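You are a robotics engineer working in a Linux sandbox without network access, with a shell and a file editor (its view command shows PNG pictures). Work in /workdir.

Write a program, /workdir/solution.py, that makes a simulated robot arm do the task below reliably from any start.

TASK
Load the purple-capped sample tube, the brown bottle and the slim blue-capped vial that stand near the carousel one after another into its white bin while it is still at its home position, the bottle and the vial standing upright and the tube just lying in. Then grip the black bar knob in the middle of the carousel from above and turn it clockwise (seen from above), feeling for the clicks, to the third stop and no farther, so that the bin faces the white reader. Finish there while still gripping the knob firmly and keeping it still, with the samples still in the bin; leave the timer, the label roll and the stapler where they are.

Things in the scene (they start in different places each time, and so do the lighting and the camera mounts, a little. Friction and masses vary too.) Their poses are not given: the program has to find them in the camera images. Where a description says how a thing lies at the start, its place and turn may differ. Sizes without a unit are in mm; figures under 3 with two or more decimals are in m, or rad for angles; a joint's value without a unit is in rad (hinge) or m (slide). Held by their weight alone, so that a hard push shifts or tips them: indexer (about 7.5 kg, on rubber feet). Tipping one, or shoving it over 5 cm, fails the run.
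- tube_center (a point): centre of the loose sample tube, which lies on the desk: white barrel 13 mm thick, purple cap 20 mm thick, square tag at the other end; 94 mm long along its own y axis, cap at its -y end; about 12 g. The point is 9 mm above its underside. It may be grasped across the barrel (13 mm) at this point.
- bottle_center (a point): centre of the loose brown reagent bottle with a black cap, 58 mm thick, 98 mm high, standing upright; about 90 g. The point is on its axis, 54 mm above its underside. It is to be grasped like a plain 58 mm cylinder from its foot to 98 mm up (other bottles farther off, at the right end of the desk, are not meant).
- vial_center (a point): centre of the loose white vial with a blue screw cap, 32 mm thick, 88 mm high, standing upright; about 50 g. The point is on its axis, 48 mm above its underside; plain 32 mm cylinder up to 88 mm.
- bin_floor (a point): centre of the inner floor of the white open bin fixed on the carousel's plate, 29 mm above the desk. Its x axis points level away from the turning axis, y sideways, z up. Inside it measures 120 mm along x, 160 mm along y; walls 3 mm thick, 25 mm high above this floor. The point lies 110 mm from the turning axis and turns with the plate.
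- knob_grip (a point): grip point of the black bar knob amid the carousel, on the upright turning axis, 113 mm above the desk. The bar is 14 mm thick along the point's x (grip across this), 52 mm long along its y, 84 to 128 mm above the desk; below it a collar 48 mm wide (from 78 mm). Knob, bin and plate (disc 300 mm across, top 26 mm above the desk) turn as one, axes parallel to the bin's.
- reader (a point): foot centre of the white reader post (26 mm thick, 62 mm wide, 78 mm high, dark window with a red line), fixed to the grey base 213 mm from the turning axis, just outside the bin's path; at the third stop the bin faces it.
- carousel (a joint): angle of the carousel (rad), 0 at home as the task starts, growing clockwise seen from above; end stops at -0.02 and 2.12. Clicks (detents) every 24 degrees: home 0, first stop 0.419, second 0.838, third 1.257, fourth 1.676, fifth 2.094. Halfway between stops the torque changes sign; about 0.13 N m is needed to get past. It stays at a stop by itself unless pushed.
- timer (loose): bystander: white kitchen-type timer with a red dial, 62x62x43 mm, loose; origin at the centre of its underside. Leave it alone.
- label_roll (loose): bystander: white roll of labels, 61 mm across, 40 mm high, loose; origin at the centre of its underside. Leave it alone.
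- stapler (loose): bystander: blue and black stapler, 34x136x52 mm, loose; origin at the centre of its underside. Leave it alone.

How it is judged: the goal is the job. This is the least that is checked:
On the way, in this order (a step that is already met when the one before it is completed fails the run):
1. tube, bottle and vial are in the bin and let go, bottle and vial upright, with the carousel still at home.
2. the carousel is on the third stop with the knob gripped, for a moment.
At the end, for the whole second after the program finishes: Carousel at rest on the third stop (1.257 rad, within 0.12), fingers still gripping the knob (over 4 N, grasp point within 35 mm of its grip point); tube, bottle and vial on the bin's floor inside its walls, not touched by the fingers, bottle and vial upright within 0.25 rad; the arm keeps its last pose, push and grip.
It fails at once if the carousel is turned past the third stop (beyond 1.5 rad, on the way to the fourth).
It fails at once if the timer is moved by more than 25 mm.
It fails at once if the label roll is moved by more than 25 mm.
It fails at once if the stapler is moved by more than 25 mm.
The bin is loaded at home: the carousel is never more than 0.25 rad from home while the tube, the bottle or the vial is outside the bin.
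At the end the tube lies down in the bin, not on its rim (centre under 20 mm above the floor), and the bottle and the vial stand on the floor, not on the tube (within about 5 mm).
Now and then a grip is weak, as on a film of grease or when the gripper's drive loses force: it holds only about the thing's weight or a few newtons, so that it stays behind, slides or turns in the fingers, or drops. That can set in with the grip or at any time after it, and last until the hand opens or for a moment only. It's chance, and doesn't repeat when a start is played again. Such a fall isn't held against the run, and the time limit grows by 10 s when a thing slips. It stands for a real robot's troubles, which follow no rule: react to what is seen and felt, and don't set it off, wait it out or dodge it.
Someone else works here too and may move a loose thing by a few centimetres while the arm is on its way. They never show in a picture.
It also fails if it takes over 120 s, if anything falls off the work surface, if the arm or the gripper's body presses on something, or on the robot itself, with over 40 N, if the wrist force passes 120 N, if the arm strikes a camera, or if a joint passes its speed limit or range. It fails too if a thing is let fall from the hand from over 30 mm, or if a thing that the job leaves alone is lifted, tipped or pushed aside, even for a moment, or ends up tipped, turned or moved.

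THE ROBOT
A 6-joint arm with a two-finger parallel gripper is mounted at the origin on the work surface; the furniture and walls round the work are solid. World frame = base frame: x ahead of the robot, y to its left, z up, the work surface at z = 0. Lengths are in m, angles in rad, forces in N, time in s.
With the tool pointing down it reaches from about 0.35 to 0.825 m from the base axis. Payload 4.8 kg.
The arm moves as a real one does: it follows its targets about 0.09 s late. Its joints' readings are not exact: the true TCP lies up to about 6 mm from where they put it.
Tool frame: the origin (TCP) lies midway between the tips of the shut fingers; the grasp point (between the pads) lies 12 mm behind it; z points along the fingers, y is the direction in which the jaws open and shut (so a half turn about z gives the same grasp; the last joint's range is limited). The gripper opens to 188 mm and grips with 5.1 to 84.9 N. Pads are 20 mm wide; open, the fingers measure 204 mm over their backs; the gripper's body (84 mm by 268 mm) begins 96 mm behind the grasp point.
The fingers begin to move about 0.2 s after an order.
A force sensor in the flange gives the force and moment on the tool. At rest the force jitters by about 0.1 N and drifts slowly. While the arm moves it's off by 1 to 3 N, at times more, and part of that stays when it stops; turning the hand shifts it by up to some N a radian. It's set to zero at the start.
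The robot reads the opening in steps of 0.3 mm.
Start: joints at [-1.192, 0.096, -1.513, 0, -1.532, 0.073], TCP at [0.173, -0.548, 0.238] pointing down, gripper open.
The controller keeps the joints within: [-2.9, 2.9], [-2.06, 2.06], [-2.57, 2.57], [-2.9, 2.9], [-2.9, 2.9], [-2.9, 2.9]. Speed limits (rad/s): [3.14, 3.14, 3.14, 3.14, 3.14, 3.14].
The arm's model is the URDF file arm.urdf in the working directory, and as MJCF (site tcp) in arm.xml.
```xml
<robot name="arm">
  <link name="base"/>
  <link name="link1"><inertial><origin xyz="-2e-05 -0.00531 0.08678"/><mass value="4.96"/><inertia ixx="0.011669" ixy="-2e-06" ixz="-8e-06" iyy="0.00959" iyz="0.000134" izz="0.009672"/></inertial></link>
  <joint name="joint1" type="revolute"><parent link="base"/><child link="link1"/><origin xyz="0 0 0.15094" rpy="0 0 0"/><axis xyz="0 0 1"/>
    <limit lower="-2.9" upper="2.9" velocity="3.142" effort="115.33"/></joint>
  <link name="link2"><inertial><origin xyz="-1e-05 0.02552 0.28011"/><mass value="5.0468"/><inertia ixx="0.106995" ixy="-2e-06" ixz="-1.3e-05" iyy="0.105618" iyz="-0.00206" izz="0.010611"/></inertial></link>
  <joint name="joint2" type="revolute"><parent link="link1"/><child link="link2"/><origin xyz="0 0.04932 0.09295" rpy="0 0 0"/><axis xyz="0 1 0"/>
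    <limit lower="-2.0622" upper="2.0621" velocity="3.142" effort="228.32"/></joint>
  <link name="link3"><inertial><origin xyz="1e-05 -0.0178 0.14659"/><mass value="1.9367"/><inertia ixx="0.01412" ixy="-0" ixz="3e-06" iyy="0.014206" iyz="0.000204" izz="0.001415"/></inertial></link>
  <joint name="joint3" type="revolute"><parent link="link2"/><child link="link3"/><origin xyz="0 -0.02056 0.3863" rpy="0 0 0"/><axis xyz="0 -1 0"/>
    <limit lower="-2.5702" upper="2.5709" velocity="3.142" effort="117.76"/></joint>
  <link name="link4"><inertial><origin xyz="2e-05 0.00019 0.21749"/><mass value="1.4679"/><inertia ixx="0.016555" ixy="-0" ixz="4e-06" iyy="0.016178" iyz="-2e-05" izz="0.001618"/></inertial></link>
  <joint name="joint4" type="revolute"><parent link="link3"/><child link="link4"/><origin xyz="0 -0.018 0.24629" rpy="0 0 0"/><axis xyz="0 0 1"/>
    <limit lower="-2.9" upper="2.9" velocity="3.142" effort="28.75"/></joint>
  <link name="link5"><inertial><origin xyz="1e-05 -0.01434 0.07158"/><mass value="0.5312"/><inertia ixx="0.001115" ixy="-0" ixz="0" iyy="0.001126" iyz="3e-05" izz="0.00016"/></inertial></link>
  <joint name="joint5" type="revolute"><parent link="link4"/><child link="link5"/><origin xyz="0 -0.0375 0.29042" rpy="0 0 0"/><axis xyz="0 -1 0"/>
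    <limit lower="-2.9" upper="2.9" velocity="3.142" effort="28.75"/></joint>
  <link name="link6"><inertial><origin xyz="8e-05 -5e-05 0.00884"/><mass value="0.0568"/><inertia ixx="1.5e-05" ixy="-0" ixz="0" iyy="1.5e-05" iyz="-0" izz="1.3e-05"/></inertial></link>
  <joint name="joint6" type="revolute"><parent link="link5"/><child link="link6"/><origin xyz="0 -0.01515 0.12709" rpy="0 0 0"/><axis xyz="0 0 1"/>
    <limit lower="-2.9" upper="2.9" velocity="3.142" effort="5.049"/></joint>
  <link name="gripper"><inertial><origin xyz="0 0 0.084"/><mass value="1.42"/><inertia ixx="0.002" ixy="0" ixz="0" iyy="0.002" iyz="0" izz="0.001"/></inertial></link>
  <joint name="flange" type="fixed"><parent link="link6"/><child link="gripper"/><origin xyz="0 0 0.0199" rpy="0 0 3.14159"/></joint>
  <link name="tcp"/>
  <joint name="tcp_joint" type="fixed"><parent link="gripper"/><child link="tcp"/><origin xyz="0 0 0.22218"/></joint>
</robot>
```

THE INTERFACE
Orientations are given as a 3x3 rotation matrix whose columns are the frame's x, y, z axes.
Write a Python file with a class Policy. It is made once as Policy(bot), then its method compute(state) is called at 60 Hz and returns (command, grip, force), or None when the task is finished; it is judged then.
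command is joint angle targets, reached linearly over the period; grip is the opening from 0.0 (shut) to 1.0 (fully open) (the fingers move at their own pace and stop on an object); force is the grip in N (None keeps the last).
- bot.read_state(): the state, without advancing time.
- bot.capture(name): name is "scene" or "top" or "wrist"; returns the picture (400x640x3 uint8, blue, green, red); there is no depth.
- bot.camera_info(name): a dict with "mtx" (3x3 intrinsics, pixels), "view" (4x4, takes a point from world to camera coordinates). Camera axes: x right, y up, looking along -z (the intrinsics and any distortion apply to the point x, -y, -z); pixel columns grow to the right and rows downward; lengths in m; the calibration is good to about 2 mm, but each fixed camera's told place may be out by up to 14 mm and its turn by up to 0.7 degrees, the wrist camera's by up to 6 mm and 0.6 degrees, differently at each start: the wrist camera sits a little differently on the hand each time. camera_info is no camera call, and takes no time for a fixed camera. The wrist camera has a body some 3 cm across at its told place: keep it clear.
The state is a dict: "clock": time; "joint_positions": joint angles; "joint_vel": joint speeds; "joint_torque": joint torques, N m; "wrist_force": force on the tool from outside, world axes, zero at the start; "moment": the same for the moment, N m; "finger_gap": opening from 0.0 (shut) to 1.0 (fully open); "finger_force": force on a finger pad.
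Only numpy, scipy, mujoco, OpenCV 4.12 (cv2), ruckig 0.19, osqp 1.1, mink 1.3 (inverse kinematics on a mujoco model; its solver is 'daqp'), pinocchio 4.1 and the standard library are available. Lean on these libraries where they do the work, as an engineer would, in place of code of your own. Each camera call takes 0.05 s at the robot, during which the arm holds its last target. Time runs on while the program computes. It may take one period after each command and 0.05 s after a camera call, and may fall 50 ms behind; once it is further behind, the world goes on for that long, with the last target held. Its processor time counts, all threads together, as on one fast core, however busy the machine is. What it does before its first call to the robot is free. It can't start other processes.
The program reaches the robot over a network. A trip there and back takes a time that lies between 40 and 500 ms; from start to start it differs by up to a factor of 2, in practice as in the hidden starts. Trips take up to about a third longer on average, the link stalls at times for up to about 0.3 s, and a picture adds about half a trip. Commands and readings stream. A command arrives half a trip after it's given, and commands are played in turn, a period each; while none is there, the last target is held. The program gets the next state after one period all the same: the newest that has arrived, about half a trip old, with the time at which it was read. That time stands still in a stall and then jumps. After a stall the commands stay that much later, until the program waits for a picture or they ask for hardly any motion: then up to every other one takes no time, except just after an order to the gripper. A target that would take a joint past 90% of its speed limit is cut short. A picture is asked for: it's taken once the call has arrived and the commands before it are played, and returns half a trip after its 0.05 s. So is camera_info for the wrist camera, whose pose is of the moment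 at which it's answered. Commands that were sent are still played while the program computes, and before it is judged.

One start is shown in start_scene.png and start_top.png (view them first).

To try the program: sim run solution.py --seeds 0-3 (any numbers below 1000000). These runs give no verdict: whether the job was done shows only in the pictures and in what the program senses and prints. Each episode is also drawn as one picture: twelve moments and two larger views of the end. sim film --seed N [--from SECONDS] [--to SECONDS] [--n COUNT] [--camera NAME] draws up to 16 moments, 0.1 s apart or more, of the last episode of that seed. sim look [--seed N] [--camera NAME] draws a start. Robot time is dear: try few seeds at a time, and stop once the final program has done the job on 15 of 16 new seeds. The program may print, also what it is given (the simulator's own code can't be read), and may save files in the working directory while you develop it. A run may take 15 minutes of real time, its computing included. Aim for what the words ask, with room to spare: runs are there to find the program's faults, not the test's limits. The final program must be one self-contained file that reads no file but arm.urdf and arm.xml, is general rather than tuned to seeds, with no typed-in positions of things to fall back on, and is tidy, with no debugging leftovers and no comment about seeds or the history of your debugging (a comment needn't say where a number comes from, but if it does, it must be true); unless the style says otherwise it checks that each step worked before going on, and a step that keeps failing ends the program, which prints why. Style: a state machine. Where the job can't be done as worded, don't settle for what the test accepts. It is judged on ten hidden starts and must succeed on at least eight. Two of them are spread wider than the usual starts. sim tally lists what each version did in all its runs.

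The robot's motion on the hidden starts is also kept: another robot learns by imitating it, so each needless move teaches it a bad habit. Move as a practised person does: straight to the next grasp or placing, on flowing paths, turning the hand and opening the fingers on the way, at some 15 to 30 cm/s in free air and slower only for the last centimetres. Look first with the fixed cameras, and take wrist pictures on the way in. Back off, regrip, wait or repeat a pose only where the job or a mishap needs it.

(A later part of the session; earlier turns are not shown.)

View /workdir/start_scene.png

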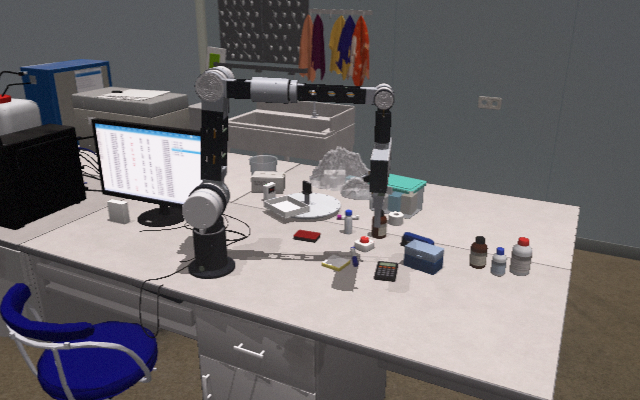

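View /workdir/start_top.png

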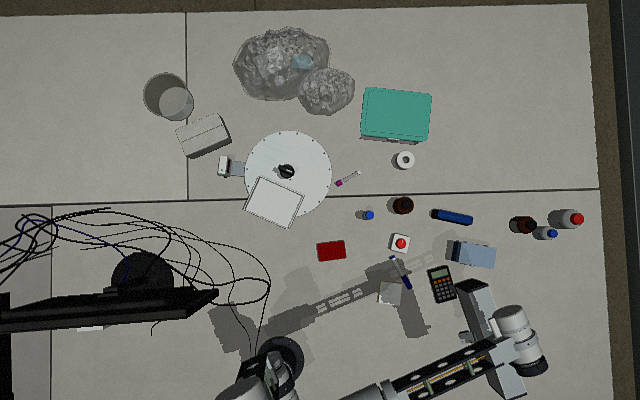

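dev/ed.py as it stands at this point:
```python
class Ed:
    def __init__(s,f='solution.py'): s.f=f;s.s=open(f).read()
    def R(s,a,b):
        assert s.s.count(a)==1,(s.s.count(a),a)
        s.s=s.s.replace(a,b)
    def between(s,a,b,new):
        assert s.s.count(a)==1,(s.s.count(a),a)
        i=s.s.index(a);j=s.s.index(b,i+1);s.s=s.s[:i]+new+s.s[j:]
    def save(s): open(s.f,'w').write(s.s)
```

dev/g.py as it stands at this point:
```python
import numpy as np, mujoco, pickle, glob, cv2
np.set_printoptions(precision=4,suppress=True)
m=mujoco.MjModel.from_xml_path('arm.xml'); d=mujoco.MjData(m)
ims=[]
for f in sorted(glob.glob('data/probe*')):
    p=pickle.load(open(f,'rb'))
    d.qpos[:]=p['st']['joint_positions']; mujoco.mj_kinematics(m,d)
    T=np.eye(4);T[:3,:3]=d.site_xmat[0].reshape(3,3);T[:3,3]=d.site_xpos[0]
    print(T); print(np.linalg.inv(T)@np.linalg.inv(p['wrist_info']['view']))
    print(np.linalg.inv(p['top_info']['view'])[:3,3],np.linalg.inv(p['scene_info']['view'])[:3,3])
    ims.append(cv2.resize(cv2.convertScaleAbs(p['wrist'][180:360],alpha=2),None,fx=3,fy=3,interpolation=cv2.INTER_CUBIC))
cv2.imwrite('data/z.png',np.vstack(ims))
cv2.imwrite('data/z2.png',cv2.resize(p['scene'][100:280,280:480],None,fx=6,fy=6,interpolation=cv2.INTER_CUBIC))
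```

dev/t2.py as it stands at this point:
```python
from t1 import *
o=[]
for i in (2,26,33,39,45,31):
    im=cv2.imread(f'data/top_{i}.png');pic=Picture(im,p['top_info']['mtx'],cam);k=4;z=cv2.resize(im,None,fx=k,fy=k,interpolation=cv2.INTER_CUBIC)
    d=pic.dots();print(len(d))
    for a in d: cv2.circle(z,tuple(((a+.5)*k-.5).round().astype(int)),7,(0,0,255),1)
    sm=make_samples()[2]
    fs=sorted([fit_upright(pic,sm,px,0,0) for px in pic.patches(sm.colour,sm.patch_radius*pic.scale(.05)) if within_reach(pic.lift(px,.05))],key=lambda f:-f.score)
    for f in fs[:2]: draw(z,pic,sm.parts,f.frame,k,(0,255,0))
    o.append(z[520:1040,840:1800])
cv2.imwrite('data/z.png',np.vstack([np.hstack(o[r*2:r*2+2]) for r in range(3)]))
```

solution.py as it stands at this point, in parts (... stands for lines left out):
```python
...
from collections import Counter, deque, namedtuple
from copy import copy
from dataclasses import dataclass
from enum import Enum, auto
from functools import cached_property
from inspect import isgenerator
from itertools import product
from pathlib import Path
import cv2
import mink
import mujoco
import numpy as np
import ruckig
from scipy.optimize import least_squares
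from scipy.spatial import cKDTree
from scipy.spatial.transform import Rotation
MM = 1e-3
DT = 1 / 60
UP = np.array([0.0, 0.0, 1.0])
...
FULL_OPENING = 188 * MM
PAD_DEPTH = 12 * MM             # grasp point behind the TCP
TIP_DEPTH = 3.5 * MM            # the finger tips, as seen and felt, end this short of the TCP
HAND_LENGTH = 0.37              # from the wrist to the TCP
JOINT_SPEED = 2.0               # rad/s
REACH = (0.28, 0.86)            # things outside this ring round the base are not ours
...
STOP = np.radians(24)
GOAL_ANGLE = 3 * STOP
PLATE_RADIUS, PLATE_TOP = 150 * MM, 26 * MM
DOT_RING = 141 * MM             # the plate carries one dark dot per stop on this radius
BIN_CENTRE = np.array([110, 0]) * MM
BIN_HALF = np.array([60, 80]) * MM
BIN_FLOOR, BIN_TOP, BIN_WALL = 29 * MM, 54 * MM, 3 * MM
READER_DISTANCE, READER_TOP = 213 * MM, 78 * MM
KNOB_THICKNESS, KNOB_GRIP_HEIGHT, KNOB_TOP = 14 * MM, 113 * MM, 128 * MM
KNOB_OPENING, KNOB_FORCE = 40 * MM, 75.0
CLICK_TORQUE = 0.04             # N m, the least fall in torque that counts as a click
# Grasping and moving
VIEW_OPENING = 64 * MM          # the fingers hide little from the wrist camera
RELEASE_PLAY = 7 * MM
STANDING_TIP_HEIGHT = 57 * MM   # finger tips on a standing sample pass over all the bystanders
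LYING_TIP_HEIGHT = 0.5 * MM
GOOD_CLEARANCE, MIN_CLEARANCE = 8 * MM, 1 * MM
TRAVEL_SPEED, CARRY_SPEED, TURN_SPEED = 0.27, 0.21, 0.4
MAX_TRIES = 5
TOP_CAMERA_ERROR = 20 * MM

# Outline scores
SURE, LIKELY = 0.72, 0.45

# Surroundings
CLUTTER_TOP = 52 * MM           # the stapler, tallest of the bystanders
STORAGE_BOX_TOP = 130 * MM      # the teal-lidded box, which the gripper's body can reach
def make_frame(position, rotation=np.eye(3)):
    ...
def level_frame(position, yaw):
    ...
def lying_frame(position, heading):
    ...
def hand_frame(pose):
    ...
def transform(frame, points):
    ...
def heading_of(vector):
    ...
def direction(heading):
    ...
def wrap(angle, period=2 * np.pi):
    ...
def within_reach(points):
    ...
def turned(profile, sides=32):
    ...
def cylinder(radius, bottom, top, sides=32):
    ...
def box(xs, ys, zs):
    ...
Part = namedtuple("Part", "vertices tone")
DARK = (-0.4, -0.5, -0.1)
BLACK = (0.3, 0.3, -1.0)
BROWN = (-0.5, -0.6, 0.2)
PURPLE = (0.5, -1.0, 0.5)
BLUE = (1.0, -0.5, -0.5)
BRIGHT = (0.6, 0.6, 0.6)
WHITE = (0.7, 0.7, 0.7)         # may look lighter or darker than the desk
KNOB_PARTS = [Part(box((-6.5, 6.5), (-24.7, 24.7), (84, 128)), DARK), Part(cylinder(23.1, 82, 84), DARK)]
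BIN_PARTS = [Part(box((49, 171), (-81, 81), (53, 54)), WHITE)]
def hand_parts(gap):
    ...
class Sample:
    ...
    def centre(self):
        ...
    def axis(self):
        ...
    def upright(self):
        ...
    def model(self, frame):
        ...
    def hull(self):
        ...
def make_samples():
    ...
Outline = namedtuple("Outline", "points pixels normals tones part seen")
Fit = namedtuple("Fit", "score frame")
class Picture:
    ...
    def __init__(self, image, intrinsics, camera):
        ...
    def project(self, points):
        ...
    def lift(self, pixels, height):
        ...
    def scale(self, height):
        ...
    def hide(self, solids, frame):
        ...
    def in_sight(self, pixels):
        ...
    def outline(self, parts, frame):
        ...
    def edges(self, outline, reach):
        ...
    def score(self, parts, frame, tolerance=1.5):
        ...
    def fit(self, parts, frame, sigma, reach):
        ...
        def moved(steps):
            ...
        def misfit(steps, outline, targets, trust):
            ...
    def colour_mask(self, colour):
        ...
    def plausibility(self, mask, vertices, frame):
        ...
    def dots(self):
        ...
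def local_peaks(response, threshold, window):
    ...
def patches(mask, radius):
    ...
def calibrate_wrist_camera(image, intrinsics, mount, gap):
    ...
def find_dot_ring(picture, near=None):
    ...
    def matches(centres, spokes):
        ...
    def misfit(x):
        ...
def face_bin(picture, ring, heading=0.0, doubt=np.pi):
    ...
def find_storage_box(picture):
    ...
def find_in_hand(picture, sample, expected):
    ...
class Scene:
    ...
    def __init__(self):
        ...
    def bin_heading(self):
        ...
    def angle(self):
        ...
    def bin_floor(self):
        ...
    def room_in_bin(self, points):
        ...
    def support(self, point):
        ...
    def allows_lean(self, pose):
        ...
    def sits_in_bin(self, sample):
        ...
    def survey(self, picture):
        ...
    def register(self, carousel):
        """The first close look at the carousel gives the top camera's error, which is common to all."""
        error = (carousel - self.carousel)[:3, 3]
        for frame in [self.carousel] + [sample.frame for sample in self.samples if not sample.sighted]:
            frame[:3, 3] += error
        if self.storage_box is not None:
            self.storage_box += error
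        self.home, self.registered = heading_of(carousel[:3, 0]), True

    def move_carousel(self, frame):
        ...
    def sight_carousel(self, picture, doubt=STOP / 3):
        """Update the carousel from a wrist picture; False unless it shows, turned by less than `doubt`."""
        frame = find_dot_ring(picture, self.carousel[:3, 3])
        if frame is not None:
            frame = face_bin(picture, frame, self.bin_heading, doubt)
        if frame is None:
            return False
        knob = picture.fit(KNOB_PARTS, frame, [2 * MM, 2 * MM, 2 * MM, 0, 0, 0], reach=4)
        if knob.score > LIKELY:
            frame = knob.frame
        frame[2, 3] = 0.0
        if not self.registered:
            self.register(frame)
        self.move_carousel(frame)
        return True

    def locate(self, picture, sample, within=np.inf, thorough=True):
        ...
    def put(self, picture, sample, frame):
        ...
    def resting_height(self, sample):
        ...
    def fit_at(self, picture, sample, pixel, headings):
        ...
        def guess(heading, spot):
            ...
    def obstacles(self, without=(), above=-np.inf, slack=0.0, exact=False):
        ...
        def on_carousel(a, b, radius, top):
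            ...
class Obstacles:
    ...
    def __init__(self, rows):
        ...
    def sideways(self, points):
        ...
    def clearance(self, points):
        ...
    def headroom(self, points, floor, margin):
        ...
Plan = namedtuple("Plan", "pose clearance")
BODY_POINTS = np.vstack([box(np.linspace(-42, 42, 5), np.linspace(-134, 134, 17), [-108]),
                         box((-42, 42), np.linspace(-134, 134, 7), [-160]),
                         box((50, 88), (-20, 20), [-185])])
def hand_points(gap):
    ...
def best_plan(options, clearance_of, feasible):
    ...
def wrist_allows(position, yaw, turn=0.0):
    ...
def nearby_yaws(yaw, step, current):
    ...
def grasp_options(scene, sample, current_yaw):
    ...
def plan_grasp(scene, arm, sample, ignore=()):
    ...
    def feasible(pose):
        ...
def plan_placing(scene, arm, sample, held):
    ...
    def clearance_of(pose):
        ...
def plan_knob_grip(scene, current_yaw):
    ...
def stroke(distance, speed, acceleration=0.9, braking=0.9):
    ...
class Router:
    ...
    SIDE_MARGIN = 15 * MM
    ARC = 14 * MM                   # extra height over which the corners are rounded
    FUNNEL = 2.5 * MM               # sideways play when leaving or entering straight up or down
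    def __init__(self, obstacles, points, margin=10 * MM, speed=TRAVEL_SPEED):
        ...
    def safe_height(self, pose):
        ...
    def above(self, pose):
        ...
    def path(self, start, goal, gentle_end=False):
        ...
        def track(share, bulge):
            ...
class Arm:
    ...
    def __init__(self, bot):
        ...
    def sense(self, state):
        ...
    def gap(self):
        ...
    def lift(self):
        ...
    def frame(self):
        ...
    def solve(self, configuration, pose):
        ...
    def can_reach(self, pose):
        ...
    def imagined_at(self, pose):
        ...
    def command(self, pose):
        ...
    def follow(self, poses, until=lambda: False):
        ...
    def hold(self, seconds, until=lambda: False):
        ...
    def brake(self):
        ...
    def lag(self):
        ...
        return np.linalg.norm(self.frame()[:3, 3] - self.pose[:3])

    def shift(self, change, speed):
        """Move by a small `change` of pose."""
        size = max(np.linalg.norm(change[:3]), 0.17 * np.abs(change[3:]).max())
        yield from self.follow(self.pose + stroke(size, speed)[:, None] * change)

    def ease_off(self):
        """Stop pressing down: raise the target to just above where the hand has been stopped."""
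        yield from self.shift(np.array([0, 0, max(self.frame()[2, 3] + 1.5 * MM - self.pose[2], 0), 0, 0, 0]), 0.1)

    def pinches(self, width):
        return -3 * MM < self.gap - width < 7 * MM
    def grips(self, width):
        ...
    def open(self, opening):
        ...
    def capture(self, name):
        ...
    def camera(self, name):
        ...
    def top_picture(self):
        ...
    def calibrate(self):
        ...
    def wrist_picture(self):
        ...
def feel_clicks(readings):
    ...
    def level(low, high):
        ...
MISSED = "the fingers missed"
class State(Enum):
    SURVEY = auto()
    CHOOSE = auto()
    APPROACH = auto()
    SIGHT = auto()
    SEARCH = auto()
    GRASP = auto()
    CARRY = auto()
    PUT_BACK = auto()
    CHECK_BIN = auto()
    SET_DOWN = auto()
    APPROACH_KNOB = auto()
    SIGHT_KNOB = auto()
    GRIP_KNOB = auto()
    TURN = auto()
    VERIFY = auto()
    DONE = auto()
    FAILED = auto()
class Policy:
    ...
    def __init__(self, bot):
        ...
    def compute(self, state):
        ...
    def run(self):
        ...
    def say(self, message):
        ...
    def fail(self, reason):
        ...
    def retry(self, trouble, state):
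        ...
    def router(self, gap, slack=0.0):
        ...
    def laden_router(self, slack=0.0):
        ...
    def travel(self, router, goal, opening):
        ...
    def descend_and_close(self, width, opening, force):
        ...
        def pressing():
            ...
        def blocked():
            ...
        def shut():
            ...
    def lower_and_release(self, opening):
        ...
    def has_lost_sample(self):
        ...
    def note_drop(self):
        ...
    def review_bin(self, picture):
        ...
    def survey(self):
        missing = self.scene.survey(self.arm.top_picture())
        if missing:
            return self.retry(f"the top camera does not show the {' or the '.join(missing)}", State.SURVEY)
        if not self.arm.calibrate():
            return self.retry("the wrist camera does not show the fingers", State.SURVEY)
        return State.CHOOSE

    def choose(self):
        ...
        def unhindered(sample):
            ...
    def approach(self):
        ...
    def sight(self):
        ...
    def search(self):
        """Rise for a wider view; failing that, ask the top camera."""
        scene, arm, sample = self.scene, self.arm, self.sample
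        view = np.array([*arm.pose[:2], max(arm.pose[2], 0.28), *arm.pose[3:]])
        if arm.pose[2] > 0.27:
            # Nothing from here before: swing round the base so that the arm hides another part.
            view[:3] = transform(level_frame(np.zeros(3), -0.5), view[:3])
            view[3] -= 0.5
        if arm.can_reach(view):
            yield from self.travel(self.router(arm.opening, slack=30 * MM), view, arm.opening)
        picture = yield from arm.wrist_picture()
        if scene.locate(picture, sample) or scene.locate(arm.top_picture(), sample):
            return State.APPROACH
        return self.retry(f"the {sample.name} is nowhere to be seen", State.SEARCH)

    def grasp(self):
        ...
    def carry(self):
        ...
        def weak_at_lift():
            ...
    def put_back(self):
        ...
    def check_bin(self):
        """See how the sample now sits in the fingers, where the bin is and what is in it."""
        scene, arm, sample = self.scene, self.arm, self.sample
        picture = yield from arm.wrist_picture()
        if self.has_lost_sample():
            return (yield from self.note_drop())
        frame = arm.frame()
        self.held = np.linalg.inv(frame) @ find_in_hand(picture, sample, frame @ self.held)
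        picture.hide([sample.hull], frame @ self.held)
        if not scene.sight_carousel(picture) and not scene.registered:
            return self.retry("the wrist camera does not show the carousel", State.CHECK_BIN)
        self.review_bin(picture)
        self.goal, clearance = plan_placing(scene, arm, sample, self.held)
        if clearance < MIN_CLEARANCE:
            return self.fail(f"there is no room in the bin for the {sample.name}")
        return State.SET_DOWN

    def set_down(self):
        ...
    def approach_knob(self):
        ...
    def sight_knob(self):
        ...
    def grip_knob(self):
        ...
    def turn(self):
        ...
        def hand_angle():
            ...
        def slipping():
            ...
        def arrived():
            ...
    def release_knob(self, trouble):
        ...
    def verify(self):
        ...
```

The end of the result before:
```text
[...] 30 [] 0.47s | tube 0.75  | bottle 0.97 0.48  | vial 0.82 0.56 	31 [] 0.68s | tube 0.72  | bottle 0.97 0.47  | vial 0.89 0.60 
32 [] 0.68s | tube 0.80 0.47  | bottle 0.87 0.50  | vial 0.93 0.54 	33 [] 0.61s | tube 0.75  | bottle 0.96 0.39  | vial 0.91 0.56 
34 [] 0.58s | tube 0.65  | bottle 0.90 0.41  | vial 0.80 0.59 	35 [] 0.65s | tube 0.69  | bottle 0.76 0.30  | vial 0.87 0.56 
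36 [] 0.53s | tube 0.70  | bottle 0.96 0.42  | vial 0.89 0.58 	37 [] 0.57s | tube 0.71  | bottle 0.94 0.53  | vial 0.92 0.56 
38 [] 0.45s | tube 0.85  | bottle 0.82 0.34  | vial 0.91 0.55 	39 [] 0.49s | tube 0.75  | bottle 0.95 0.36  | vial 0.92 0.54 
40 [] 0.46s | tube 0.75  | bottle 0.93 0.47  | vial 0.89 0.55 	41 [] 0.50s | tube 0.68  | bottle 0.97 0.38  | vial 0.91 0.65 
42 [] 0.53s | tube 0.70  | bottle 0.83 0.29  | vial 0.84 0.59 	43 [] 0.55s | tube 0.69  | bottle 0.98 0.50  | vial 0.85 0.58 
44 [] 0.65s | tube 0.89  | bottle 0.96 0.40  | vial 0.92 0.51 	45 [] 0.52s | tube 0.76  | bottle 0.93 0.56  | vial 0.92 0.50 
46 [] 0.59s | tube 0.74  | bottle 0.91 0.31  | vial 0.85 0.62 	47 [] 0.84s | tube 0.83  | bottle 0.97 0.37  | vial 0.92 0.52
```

```bash
cd /workdir && python - <<'E'
import sys; sys.path.insert(0,'dev')
from ed import Ed
e=Ed()
e.R("""        self.home, self.registered = heading_of(carousel[:3, 0]), True
""","""        self.registered = True
""")
e.R("""            self.register(frame)
        self.move_carousel(frame)
""","""            self.register(frame)
        self.move_carousel(frame)
        if not any(sample.loaded for sample in self.samples):
            self.home = self.bin_heading        # nothing has touched it yet
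""")
e.R("""    def ease_off(self):""",'''    def swing_aside(self):
        """High above the desk, turn away from the carousel to uncover another part of the top view."""
        pose = np.array([*transform(level_frame(np.zeros(3), -SWING), self.pose[:3]), *self.pose[3:]])
        pose[3] -= SWING
        if heading_of(pose) > -np.pi / 2:
            yield from self.shift(pose - self.pose, TRAVEL_SPEED)

    def ease_off(self):''')
e.R('"""Move by a small `change` of pose."""','"""Move straight by a `change` of pose."""')
e.R("MAX_TRIES = 5\n","SEARCH_HEIGHT, SWING = 0.28, 0.35\nMAX_TRIES = 5\n")
e.between("        view = np.array([*arm.pose[:2], max(arm.pose[2], 0.28)","        picture = yield from arm.wrist_picture()\n        if scene.locate(picture, sample) or",'''        view = np.array([*arm.pose[:2], SEARCH_HEIGHT, *arm.pose[3:]])
        if arm.pose[2] < SEARCH_HEIGHT - 10 * MM and arm.can_reach(view):
            yield from arm.shift(view - arm.pose, TRAVEL_SPEED)
''')
e.R("""        return self.retry(f"the {sample.name} is nowhere to be seen", State.SEARCH)""","""        if arm.pose[2] > SEARCH_HEIGHT - 10 * MM:
            yield from arm.swing_aside()
        return self.retry(f"the {sample.name} is nowhere to be seen within reach", State.SEARCH)""")
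e.R("""        if missing:
            return""","""        if missing:
            yield from self.arm.swing_aside()
            return""")
e.save()
E
cat > dev/t5.py <<'E'
import sys,pickle,glob; sys.path.insert(0,".")
from solution import *
cv2.setNumThreads(1)
p=pickle.load(open(sorted(glob.glob('data/probe*'))[1],'rb'))
cam=np.linalg.inv(p['top_info']['view'])*[1,-1,-1,1];o=[]
for i in range(48):
    im=cv2.imread(f'data/top_{i}.png');pic=Picture(im,p['top_info']['mtx'],cam);sc=Scene();sc.survey(pic);t=sc.samples[0];k=3
    z=cv2.resize(im,None,fx=k,fy=k,interpolation=cv2.INTER_CUBIC);f=level_frame(t.centre,heading_of(t.axis))
    c=((pic.project(transform(f,np.array([[10,22,20],[-10,22,20],[-10,-22,20],[10,-22,20]])*MM))+.5)*k).astype(np.int32);cv2.polylines(z,[c],True,(0,255,0),1)
    x,y=c.mean(0).astype(int);z=z[y-100:y+100,x-100:x+100].copy();cv2.putText(z,str(i),(3,14),0,.5,(0,0,255));o.append(z)
cv2.imwrite('data/z.png',np.vstack([np.hstack(o[r:r+8]) for r in range(0,48,8)]))
E
python dev/t5.py
```

View /workdir/data/z.png

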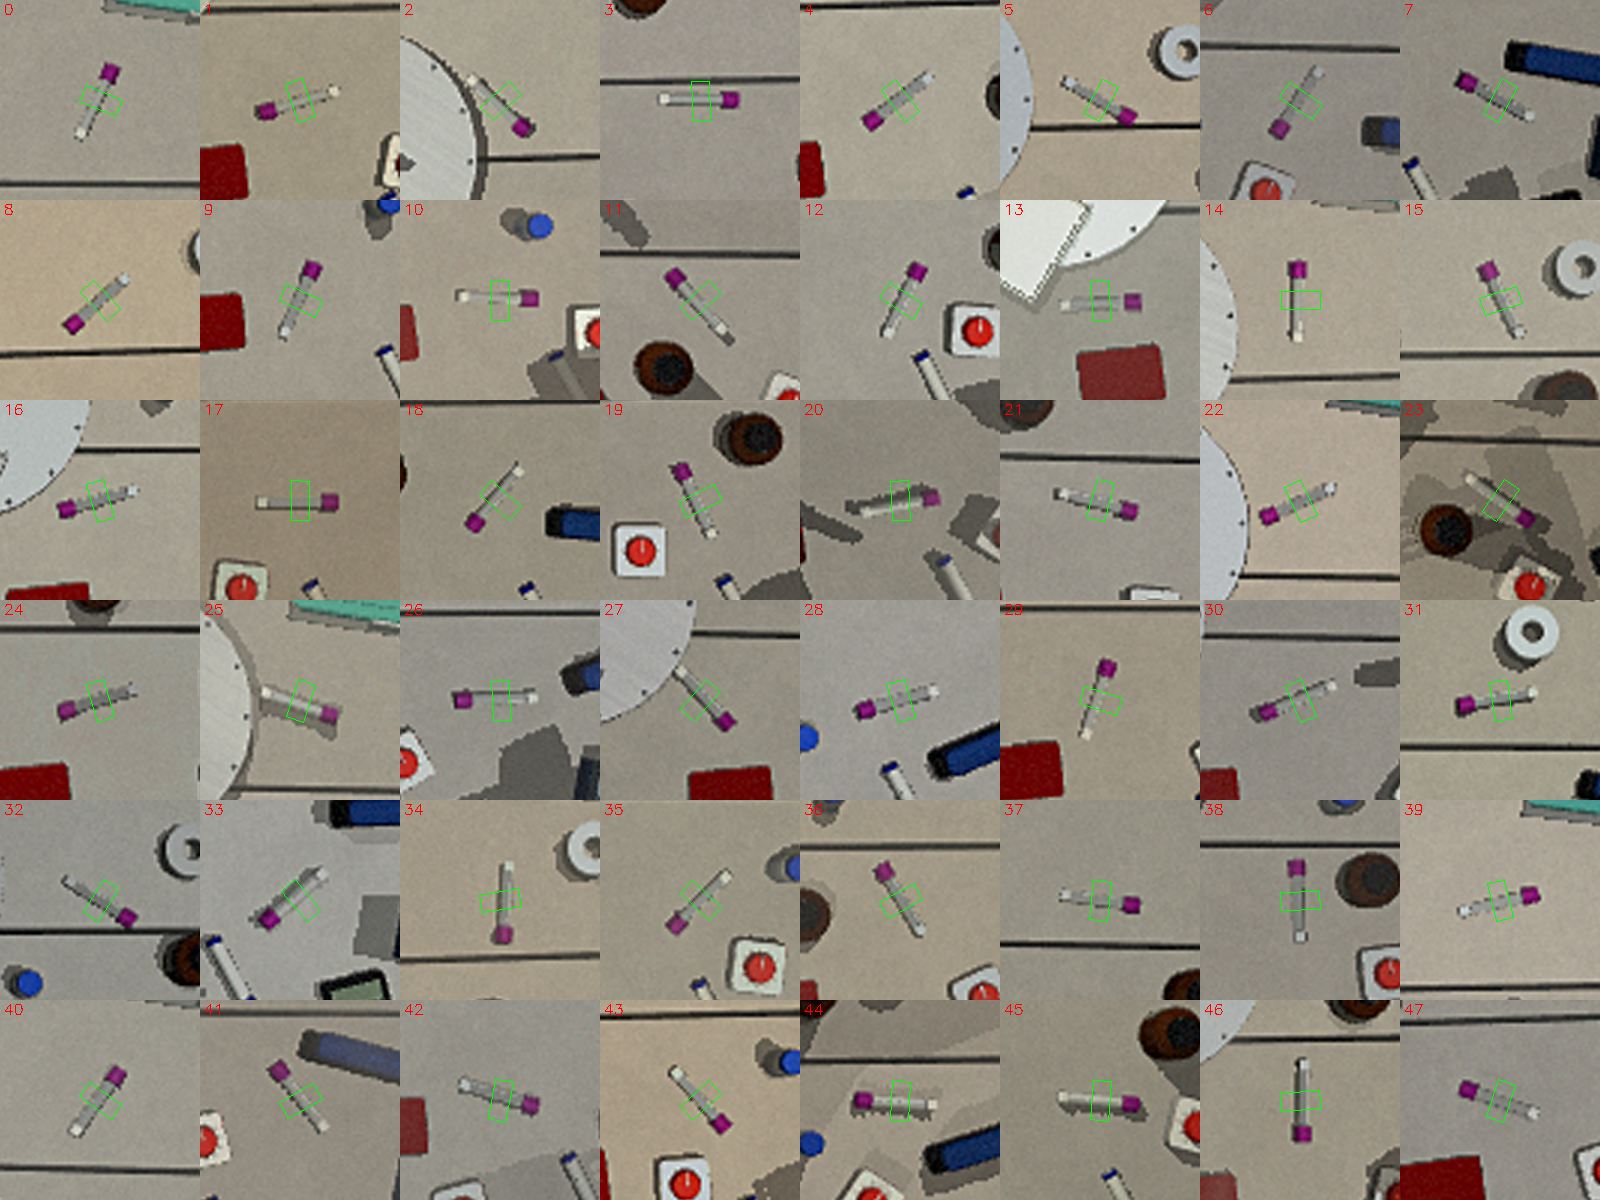

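```bash
cd /workdir && python - <<'E'
import ast,re
s=open('solution.py').read();t=ast.parse(s)
names=set()
for n in ast.walk(t):
    if isinstance(n,(ast.FunctionDef,ast.ClassDef)): names.add(n.name)
    elif isinstance(n,ast.Name) and isinstance(n.ctx,ast.Store): names.add(n.id)
    elif isinstance(n,ast.Attribute) and isinstance(n.ctx,ast.Store): names.add(n.attr)
    elif isinstance(n,ast.alias): names.add(n.asname or n.name)
print([n for n in names if len(re.findall(r'\b'+n+r'\b',s,re.I))<2])
print([(i+1,len(l)) for i,l in enumerate(s.split('\n')) if len(l)>115])
E
sed -n '/^class Scene/,/^class Obstacles/p' solution.py
```

```bash
cd /workdir && sed -n '/^def feel_clicks/,$p' solution.py
```

```text
['max_acceleration', 'max_jerk', 'compute', 'max_velocity', 'current_position', 'target_position', 'min_acceleration']
[(481, 118), (609, 122), (668, 121), (786, 120), (1118, 117), (1387, 119), (1463, 116)]
class Scene:
    """What is where, in the frame of the arm's own joint readings."""

    def __init__(self):
        self.samples = make_samples()
        self.carousel = None            # frame
        self.home = None                # heading of the bin at home
        self.storage_box = None         # corners
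        self.registered = False         # the wrist camera has confirmed where the carousel is

    @property
    def bin_heading(self):
        return heading_of(self.carousel[:3, 0])

    @property
    def angle(self):
        """How far the carousel has turned clockwise from home."""
        return wrap(self.home - self.bin_heading)

    @property
    def bin_floor(self):
        return self.carousel @ make_frame([*BIN_CENTRE, BIN_FLOOR])

    def room_in_bin(self, points):
        """Distance by which the outermost of these points is inside the bin's walls."""
        return np.min(BIN_HALF - np.abs(transform(np.linalg.inv(self.bin_floor), points)[..., :2]))

    def support(self, point):
        """Height of the surface that a thing at `point` rests on."""
        if self.room_in_bin(point) > -BIN_WALL:
            return BIN_FLOOR
        if np.linalg.norm((point - self.carousel[:3, 3])[:2]) < PLATE_RADIUS:
            return PLATE_TOP
        return 0.0

    def allows_lean(self, pose):
        """Whether a leaning hand keeps its wrist over the open desk, not among the furniture beyond the bin."""
        wrist = transform(hand_frame(pose), -HAND_LENGTH * UP)
        return not pose[4] or heading_of(wrist) < heading_of(self.bin_floor[:3, 3]) + 0.1

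    def sits_in_bin(self, sample):
        return (sample.upright == sample.stands
                and self.room_in_bin(transform(sample.frame, sample.hull)) > -6 * MM)

    def survey(self, picture):
        """Map the desk from the top camera. Returns the names of the things not found."""
        ring = find_dot_ring(picture)
        if ring is None:
            return ["carousel"]
        self.carousel = face_bin(picture, ring)
        self.home = self.bin_heading
        self.storage_box = find_storage_box(picture)
        return [sample.name for sample in self.samples if not self.locate(picture, sample, thorough=False)]

    def register(self, carousel):
        """The first close look at the carousel gives the top camera's error, which is common to all."""
        error = (carousel - self.carousel)[:3, 3]
        for frame in [self.carousel] + [sample.frame for sample in self.samples if not sample.sighted]:
            frame[:3, 3] += error
        if self.storage_box is not None:
            self.storage_box += error
        self.registered = True

    def move_carousel(self, frame):
        """Enter the carousel's frame; what is in the bin goes with it."""
        for sample in self.samples:
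            if sample.loaded:
                sample.frame = frame @ np.linalg.inv(self.carousel) @ sample.frame
        self.carousel = frame

    def sight_carousel(self, picture, doubt=STOP / 3):
        """Update the carousel from a wrist picture; False unless it shows, turned by less than `doubt`."""
        frame = find_dot_ring(picture, self.carousel[:3, 3])
        if frame is not None:
            frame = face_bin(picture, frame, self.bin_heading, doubt)
        if frame is None:
            return False
        knob = picture.fit(KNOB_PARTS, frame, [2 * MM, 2 * MM, 2 * MM, 0, 0, 0], reach=4)
        if knob.score > LIKELY:
            frame = knob.frame
        frame[2, 3] = 0.0
        if not self.registered:
            self.register(frame)
        self.move_carousel(frame)
        if not any(sample.loaded for sample in self.samples):
            self.home = self.bin_heading        # nothing has touched it yet
        return True

    def locate(self, picture, sample, within=np.inf, thorough=True):
        """Find a sample `within` this of where it was and update the map; False if unseen.

        Unless `thorough`, it is taken to stand or lie as it did before.
        """
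        known = sample.frame is not None
        upright = sample.upright if known else sample.stands
        place = sample.centre if known else self.carousel[:3, 3]
        height = known * self.support(place) + (sample.length / 2 + sample.patch_offsets[0] if upright else sample.radius)
        mask = picture.colour_mask(sample.colour)
        pixels = patches(mask, sample.patch_radius * picture.scale(height))
        points = picture.lift(pixels, height)
        distances = np.linalg.norm((points - place)[:, :2], axis=1)
        pixels = [pixels[i] for i in np.argsort(distances) if distances[i] < within and within_reach(points[i])]

        standing, any_heading = [None], np.radians(np.arange(0, 360, 9))
        if upright:
            postures = [standing, any_heading]
        elif known:
            postures = [[heading_of(sample.axis)], any_heading] + [standing] * sample.stands
        else:
            postures = [any_heading]
        trials = list(product(postures if thorough else postures[:1], pixels))
        expected = picture.project(place + sample.axis * sample.patch_offsets[0]) if known else None
        if known and picture.in_sight(expected):
            trials.insert(len(pixels), (postures[0], expected))     # in case glare has washed its colour out
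        best = Fit(LIKELY, None)
        for headings, pixel in trials:
            fit = self.fit_at(picture, sample, pixel, headings)
            score = fit.score * picture.plausibility(mask, sample.hull, fit.frame)
            if headings is not postures[0]:
                score -= 0.08
            elif known and pixel is not expected and np.linalg.norm((fit.frame[:3, 3] - place)[:2]) < 15 * MM:
                score += 0.12           # its colour is where it was expected
            if score > best.score:
                best = Fit(score, fit.frame)
            if known and best.score > SURE:
                break
        if best.frame is not None:
            self.put(picture, sample, best.frame)
        return best.frame is not None

    def put(self, picture, sample, frame):
        """Enter a fitted frame in the map, slid along the line of sight to rest on its support."""
        sample.frame = frame
        landmark = sample.centre + sample.upright * sample.patch_offsets[0] * UP
        error = self.resting_height(sample) - sample.centre[2]
        frame[:3, 3] += picture.lift(picture.project(landmark), landmark[2] + error) - landmark

    def resting_height(self, sample):
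        return self.support(sample.centre) + (sample.length / 2 if sample.upright else sample.radius)

    def fit_at(self, picture, sample, pixel, headings):
        """Fit a sample whose coloured patch is at `pixel`, lying along one of `headings` (None: upright)."""
        upright = headings[0] is None
        rest = sample.length / 2 if upright else sample.radius
        sigma = [15 * MM, 15 * MM, 5 * MM, 0, 0, 0 if upright else 0.2]

        def guess(heading, spot):
            frame = make_frame(np.zeros(3)) if upright else lying_frame(np.zeros(3), heading)
            offset = transform(frame, np.array(spot))
            support = self.support(picture.lift(pixel, PLATE_TOP / 2 + rest + offset[2]) - offset)
            frame[:3, 3] = picture.lift(pixel, support + rest + offset[2]) - offset
            return frame

        # Light, shade and the label put the patch a little off the sample's axis.
        aside = np.array([0, -0.5, 0.5]) * sample.patch_radius
        spots = product(aside, aside, sample.patch_offsets[:1]) if upright else product([0], aside, sample.patch_offsets)
        frames = [guess(heading, spot) for spot, heading in product(spots, headings)]
        reach = 0.5 * sample.patch_radius * picture.scale(frames[0][2, 3])
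        parts = sample.model(frames[0])
        frames.sort(key=lambda frame: -picture.score(parts, frame, max(reach, 1.5)))
        best = Fit(-1.0, None)
        while frames and best.score < SURE:
            start = frames[0]
            best = max(best, picture.fit(parts, start, sigma, reach), key=lambda fit: fit.score)
            frames = [frame for frame in frames[1:] if frame[:3, 2] @ start[:3, 2] < 0.3]
        return best

    def obstacles(self, without=(), above=-np.inf, slack=0.0, exact=False):
        """Everything higher than `above` that the hand could meet; loose samples `slack` wider."""
        def on_carousel(a, b, radius, top):
            ends = transform(self.carousel, np.array([[*a, top], [*b, top]]))
            return [*ends[0, :2], *ends[1, :2], radius + doubt, ends[0, 2]]

        doubt = 0.0 if self.registered or exact else TOP_CAMERA_ERROR
        corners = BIN_CENTRE + (BIN_HALF + BIN_WALL / 2) * [[1, 1], [1, -1], [-1, -1], [-1, 1]]
        reader = level_frame(np.zeros(3), self.angle - GOAL_ANGLE)[:2, :2] @ [[READER_DISTANCE] * 2,
                                                                                    [-20 * MM, 20 * MM]]
        rows = [on_carousel((0, 0), (0, 0), PLATE_RADIUS, PLATE_TOP),
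                on_carousel((0, 0), (0, 0), 24 * MM, 84 * MM),
                on_carousel((0, -19 * MM), (0, 19 * MM), 8 * MM, KNOB_TOP),
                on_carousel(*reader.T, 16 * MM, READER_TOP)]
        rows += [on_carousel(corners[i - 1], corners[i], BIN_WALL / 2, BIN_TOP) for i in range(4)]
        if self.storage_box is not None:
            lid = self.storage_box[:, :2]
            rows += [[*lid[i - step], *lid[i], 3 * MM + doubt, STORAGE_BOX_TOP]
                     for i in range(4) for step in (1, 2)]
        for sample in self.samples:
            if sample not in without:
                half = sample.axis[:2] * (sample.length / 2 - sample.radius / 2)
                top = sample.centre[2] + (sample.length / 2 if sample.upright else sample.radius)
                rows.append([*(sample.centre[:2] - half), *(sample.centre[:2] + half),
                             sample.radius + slack * (not sample.loaded), top])
        return Obstacles(np.array([row for row in rows if row[-1] > above]))


class Obstacles:
```

```text
def feel_clicks(readings):
    """For each stop turned into from the one before, whether its click was felt.

    `readings` maps times to the carousel's angle, its speed and the torque against it. Once the
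    drag is taken out, a click is a torque that resists up to halfway and helps from there on.
    """
    times = np.array(list(readings))
    angle, speed, torque = np.array(list(readings.values())).T
    stops = [stop for stop in (1, 2, 3) if angle[0] < (stop - 0.8) * STOP]
    if not stops:
        return {}
    phase = 2 * np.pi * angle / STOP
    terms = np.column_stack([np.ones_like(speed), speed, np.gradient(speed, times), np.sin(phase), np.cos(phase)])
    moving = speed > TURN_SPEED / 4
    detent = torque - terms[:, :3] @ np.linalg.lstsq(terms[moving], torque[moving])[0][:3]

    def level(low, high):
        stretch = detent[moving & (angle > low * STOP) & (angle < high * STOP)]
        return np.median(stretch) if len(stretch) else 0.0

    return {stop: level(stop - 0.85, stop - 0.45) - level(stop - 0.35, stop + 0.05) > CLICK_TORQUE for stop in stops}


# ----------------------------------------------------------------------------- state machine

MISSED = "the fingers missed"


class State(Enum):
    SURVEY = auto()
    CHOOSE = auto()
    APPROACH = auto()
    SIGHT = auto()
    SEARCH = auto()
    GRASP = auto()
    CARRY = auto()
    PUT_BACK = auto()
    CHECK_BIN = auto()
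    SET_DOWN = auto()
    APPROACH_KNOB = auto()
    SIGHT_KNOB = auto()
    GRIP_KNOB = auto()
    TURN = auto()
    VERIFY = auto()
    DONE = auto()
    FAILED = auto()


class Policy:
    """Each state is the method of the same name: it does its step, checks it and names the next."""

    def __init__(self, bot):
        self.scene = Scene()
        self.arm = Arm(bot)
        self.tries = Counter()
        self.sample = None          # the one being loaded
        self.held = None            # its frame in the hand
        self.goal = None            # hand pose of the coming grasp or placing
        self.astray = False         # the sample has been dropped or has not been where expected
        self.turning = False        # the knob has been taken hold of
        self.commands = self.run()

    def compute(self, state):
        self.arm.sense(state)
        return next(self.commands, None)

    def run(self):
        state = State.SURVEY
        while state not in (State.DONE, State.FAILED):
            outcome = getattr(self, state.name.lower())()
            state = (yield from outcome) if isgenerator(outcome) else outcome

    def say(self, message):
        print(f"[{self.arm.state['clock']:5.1f} s] {message}")

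    def fail(self, reason):
        self.say(f"giving up: {reason}")
        return State.FAILED

    def retry(self, trouble, state):
        self.tries[trouble] += 1
        if self.tries[trouble] >= MAX_TRIES:
            return self.fail(f"{trouble}, {MAX_TRIES} times")
        self.say(f"{trouble}; trying again")
        return state

    def router(self, gap, slack=0.0):
        """Router for the empty hand, whose fingers go to `gap` on the way."""
        gap = max(gap, min(self.arm.opening, 90 * MM))
        between_tips = box([0], np.linspace(-gap, gap, 5) / 2 / MM, [-TIP_DEPTH / MM])
        return Router(self.scene.obstacles(slack=slack), np.vstack([hand_points(gap), between_tips]))

    def laden_router(self, slack=0.0):
        """Router for the hand with its sample, which may have slid or swung lower."""
        sample = self.sample
        points = np.vstack([hand_points(sample.width), transform(self.held, sample.hull),
                            self.held[:3, 3] + UP * 30 * MM])
        return Router(self.scene.obstacles(without=[sample], slack=slack), points, 20 * MM, CARRY_SPEED)

    def travel(self, router, goal, opening):
        """Take the empty hand to `goal`, setting the fingers once they are clear."""
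        poses, clear = router.path(self.arm.pose, goal)
        yield from self.arm.follow(poses[:clear])
        self.arm.opening = opening
        yield from self.arm.follow(poses[clear:])

    def descend_and_close(self, width, opening, force):
        """Go down to the goal and grip. Returns what went wrong, with the fingers open again, or None."""
        arm = self.arm
        arm.opening, free = opening, arm.lift

        def pressing():
            return arm.lift - free > 4

        def blocked():
            return arm.lift - free > 10 and arm.frame()[2, 3] > self.goal[2] + 10 * MM

        def shut():
            return arm.gap < width + 7 * MM

        poses, _ = self.router(opening).path(arm.pose, self.goal, gentle_end=True)
        if (yield from arm.follow(poses, blocked)):
            yield from arm.ease_off()
            return "the fingers met something on the way down"
        for _ in range(2):
            arm.opening, arm.force = 0.0, force
            yield from arm.hold(2.0, lambda: shut() or pressing())
            stopped = blocked()
            if pressing():
                yield from arm.ease_off()
                yield from arm.hold(1.0, lambda: shut() or stopped)
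            if not stopped and (yield from arm.hold(0.6, lambda: arm.grips(width))):
                return None
            weak = arm.pinches(width) and not stopped
            yield from arm.open(opening)
            if not weak:
                return MISSED
            self.say("the grip is weak; gripping again")
        return "the grip stays weak"

    def lower_and_release(self, opening):
        """Lower the sample to the goal, or until it is felt to land, and let go. False if lost before."""
        arm, lost = self.arm, self.has_lost_sample
        free = arm.lift
        poses, _ = self.laden_router().path(arm.pose, self.goal, gentle_end=True)
        landed = yield from arm.follow(poses, lambda: arm.lift - free > 6 or lost())
        if self.sample.stands and not landed and arm.grips(self.sample.width):
            creep = arm.pose - np.arange(0, 10 * MM, 6 * MM * DT)[:, None] * [0, 0, 1, 0, 0, 0]
            landed = yield from arm.follow(creep, lambda: arm.lift - free > 2 or lost())
        if lost():
            return False
        arm.opening = opening
        if landed:
            yield from arm.ease_off()
        yield from arm.open(opening)
        return True

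    def has_lost_sample(self):
        return self.arm.gap < self.sample.width - 5 * MM

    def note_drop(self):
        """Expect the sample under the place where it left the fingers."""
        sample, centre = self.sample, transform(self.arm.frame(), self.held[:3, 3])
        sample.frame[:2, 3] = centre[:2]
        sample.frame[2, 3] = self.scene.resting_height(sample)
        self.astray = True
        yield from self.arm.brake()
        return self.retry(f"the {sample.name} slipped out of the fingers", State.APPROACH)

    def review_bin(self, picture):
        """See whether what was put in the bin is there. One that is hidden is given the benefit."""
        for sample in self.scene.samples:
            if sample.loaded and self.scene.locate(picture, sample, within=0.15):
                sample.loaded = sample.confirmed = self.scene.sits_in_bin(sample)

    # Loading

    def survey(self):
        missing = self.scene.survey(self.arm.top_picture())
        if missing:
            yield from self.arm.swing_aside()
            return self.retry(f"the top camera does not show the {' or the '.join(missing)}", State.SURVEY)
        if not self.arm.calibrate():
            return self.retry("the wrist camera does not show the fingers", State.SURVEY)
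        return State.CHOOSE

    def choose(self):
        """Take the samples in the order asked for, unless a later one is in the way."""
        waiting = [sample for sample in self.scene.samples if not sample.loaded]
        if not waiting:
            return State.APPROACH_KNOB

        def unhindered(sample):
            clearance = plan_grasp(self.scene, self.arm, sample).clearance
            return (clearance >= GOOD_CLEARANCE
                    or clearance > plan_grasp(self.scene, self.arm, sample, ignore=waiting).clearance - 2 * MM)

        self.sample = next(filter(unhindered, waiting), waiting[0])
        self.astray = False
        return State.APPROACH

    def approach(self):
        """Bring the hand over the sample, turned and opened for it."""
        sample, opening = self.sample, max(self.sample.opening, VIEW_OPENING)
        grasp = plan_grasp(self.scene, self.arm, sample).pose
        yaw = self.arm.pose[3] if grasp is None or self.astray else grasp[3]
        router = self.router(opening, slack=30 * MM)
        view = router.above(np.array([*sample.centre, yaw, 0, 0]))
        if self.astray:
            view[2] = max(view[2], KNOB_TOP + 30 * MM)
        if not self.arm.can_reach(view):
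            return self.fail(f"the {sample.name} is out of reach")
        yield from self.travel(router, view, opening)
        return State.SIGHT

    def sight(self):
        """Take a close look at the sample and its neighbours, and settle the grasp."""
        scene, sample = self.scene, self.sample
        picture = yield from self.arm.wrist_picture()
        if not scene.registered:
            scene.sight_carousel(picture)
        if not scene.locate(picture, sample, within=0.3 if self.astray else 0.15):
            return self.retry(f"the {sample.name} is not where it was expected", State.SEARCH)
        sample.sighted = True
        for other in scene.samples:
            if other is not sample and np.linalg.norm((other.centre - sample.centre)[:2]) < 0.18:
                other.sighted |= scene.locate(picture, other, within=0.08, thorough=False)

        if scene.sits_in_bin(sample):
            sample.loaded = sample.confirmed = True
            return State.CHOOSE
        self.astray = False
        if np.linalg.norm((sample.centre - self.arm.pose[:3])[:2]) > 70 * MM:
            return self.retry(f"the {sample.name} has moved away", State.APPROACH)
        self.goal, clearance = plan_grasp(scene, self.arm, sample)
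        if clearance < MIN_CLEARANCE:
            return self.retry(f"there is no room to grasp the {sample.name}", State.CHOOSE)
        if not sample.upright:      # the surface may be lower than the readings put it
            self.goal[2] -= 2 * MM * self.tries[f"{sample.name}: {MISSED}"]
        return State.GRASP

    def search(self):
        """Rise for a wider view; failing that, ask the top camera."""
        scene, arm, sample = self.scene, self.arm, self.sample
        view = np.array([*arm.pose[:2], SEARCH_HEIGHT, *arm.pose[3:]])
        if arm.pose[2] < SEARCH_HEIGHT - 10 * MM and arm.can_reach(view):
            yield from arm.shift(view - arm.pose, TRAVEL_SPEED)
        picture = yield from arm.wrist_picture()
        if scene.locate(picture, sample) or scene.locate(arm.top_picture(), sample):
            return State.APPROACH
        if arm.pose[2] > SEARCH_HEIGHT - 10 * MM:
            yield from arm.swing_aside()
        return self.retry(f"the {sample.name} is nowhere to be seen within reach", State.SEARCH)

    def grasp(self):
        sample = self.sample
        trouble = yield from self.descend_and_close(sample.width, sample.opening, sample.force)
        if trouble:
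            return self.retry(f"{sample.name}: {trouble}", State.APPROACH)
        self.held = np.linalg.inv(self.arm.frame()) @ sample.frame
        self.held[1, 3] = 0.0
        return State.CARRY

    def carry(self):
        """Lift the sample and bring it over its place in the bin, minding the grip."""
        arm, sample = self.arm, self.sample
        placing, clearance = plan_placing(self.scene, arm, sample, self.held)
        if clearance < MIN_CLEARANCE:
            return self.fail(f"there is no room in the bin for the {sample.name}")

        def weak_at_lift():
            return not arm.grips(sample.width) and np.linalg.norm(arm.pose[:2] - self.goal[:2]) < 25 * MM

        router = self.laden_router(slack=20 * MM)
        poses, _ = router.path(arm.pose, router.above(placing))
        if (yield from arm.follow(poses, lambda: self.has_lost_sample() or weak_at_lift())):
            return (yield from self.note_drop()) if self.has_lost_sample() else State.PUT_BACK
        self.goal = placing
        if self.scene.registered and not arm.grips(sample.width):
            self.say("the grip has gone weak; setting down at once")
            return State.SET_DOWN
        return State.CHECK_BIN

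    def put_back(self):
        """The grip has gone weak at the lift: return the sample to where it was, for a fresh grip."""
        arm = self.arm
        yield from arm.brake()
        yield from arm.hold(1.0, lambda: self.has_lost_sample() or arm.lag() < 3 * MM)
        returned = yield from self.lower_and_release(self.sample.opening)
        return self.retry(f"the grip on the {self.sample.name} went weak", State.SIGHT if returned else State.APPROACH)

    def check_bin(self):
        """See how the sample now sits in the fingers, where the bin is and what is in it."""
        scene, arm, sample = self.scene, self.arm, self.sample
        picture = yield from arm.wrist_picture()
        if self.has_lost_sample():
            return (yield from self.note_drop())
        frame = arm.frame()
        self.held = np.linalg.inv(frame) @ find_in_hand(picture, sample, frame @ self.held)
        picture.hide([sample.hull], frame @ self.held)
        if not scene.sight_carousel(picture) and not scene.registered:
            return self.retry("the wrist camera does not show the carousel", State.CHECK_BIN)
        self.review_bin(picture)
        self.goal, clearance = plan_placing(scene, arm, sample, self.held)
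        if clearance < MIN_CLEARANCE:
            return self.fail(f"there is no room in the bin for the {sample.name}")
        return State.SET_DOWN

    def set_down(self):
        sample = self.sample
        if not (yield from self.lower_and_release(sample.width + 2 * RELEASE_PLAY)):
            return (yield from self.note_drop())
        if self.arm.gap < sample.width + RELEASE_PLAY / 2:
            return self.fail("the fingers do not open")
        sample.frame = hand_frame(self.goal) @ self.held
        sample.frame[2, 3] = self.scene.resting_height(sample)
        sample.loaded, sample.confirmed = True, False
        self.say(f"the {sample.name} is set down in the bin")
        return State.CHOOSE

    # Turning

    def approach_knob(self):
        router = self.router(KNOB_OPENING)
        yield from self.travel(router, router.above(plan_knob_grip(self.scene, self.arm.pose[3])), KNOB_OPENING)
        return State.SIGHT_KNOB

    def sight_knob(self):
        """Locate the knob and make sure, while still at home, that all is in the bin."""
        scene = self.scene
        picture = yield from self.arm.wrist_picture()
        if not scene.sight_carousel(picture, doubt=2.5 * STOP if self.turning else STOP / 2):
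            return self.retry("the wrist camera does not show the carousel", State.SIGHT_KNOB)
        if scene.angle < STOP / 2:
            self.review_bin(picture)
            for sample in scene.samples:
                if not sample.confirmed:
                    sample.loaded = False
                    return self.retry(f"the {sample.name} is not seen to sit in the bin", State.CHOOSE)
        self.goal = plan_knob_grip(scene, self.arm.pose[3])
        return State.GRIP_KNOB

    def grip_knob(self):
        self.turning = True
        trouble = yield from self.descend_and_close(KNOB_THICKNESS, KNOB_OPENING, KNOB_FORCE)
        return self.retry(f"knob: {trouble}", State.APPROACH_KNOB) if trouble else State.TURN

    def turn(self):
        """Turn to the goal stop, feeling the clicks go by and minding the grip."""
        scene, arm = self.scene, self.arm
        start = scene.angle
        readings = {}

        def hand_angle():
            return start + wrap(first_yaw - heading_of(arm.frame()[:3, 0]))

        def slipping():
            readings[arm.state["clock"]] = hand_angle(), arm.state["joint_vel"][5], arm.state["moment"][2]
            return not arm.grips(KNOB_THICKNESS)

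        def arrived():
            return slipping() or abs(hand_angle() - GOAL_ANGLE) < 0.01

        first_yaw = arm.pose[3]
        turn = np.array([0, 0, 0, start - GOAL_ANGLE, 0, 0])
        if (yield from arm.follow(arm.pose + stroke(abs(turn[3]), TURN_SPEED, 1.5, 1.0)[:, None] * turn, slipping)):
            yield from arm.brake()
        else:
            yield from arm.hold(1.5, arrived)
        scene.move_carousel(level_frame(scene.carousel[:3, 3], scene.home - hand_angle()))
        if slipping():
            return (yield from self.release_knob("the grip on the knob gave way"))
        clicks = feel_clicks(readings)
        if not all(clicks.values()):
            return (yield from self.release_knob("a click was not felt"))
        self.say(f"felt the clicks into stops {list(clicks)}")
        return State.VERIFY

    def release_knob(self, trouble):
        yield from self.arm.open(VIEW_OPENING)
        return self.retry(trouble, State.APPROACH_KNOB)

    def verify(self):
        """With the knob still gripped, see that the carousel is on its stop and the bin in order."""
        scene, arm = self.scene, self.arm
        picture = yield from arm.wrist_picture()
        seen = scene.sight_carousel(picture, doubt=STOP / 2)
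        if not arm.grips(KNOB_THICKNESS):
            return (yield from self.release_knob("the grip on the knob gave way"))
        if abs(scene.angle - GOAL_ANGLE) > 0.05:
            return self.retry("the carousel is off its stop", State.TURN)
        self.review_bin(picture)
        for sample in scene.samples:
            if not sample.loaded:
                return self.fail(f"the {sample.name} no longer sits in the bin, which is away from home")
        self.say(f"done: the carousel is {'seen' if seen else 'felt'} to be at {scene.angle:.2f} rad")
        return State.DONE
```

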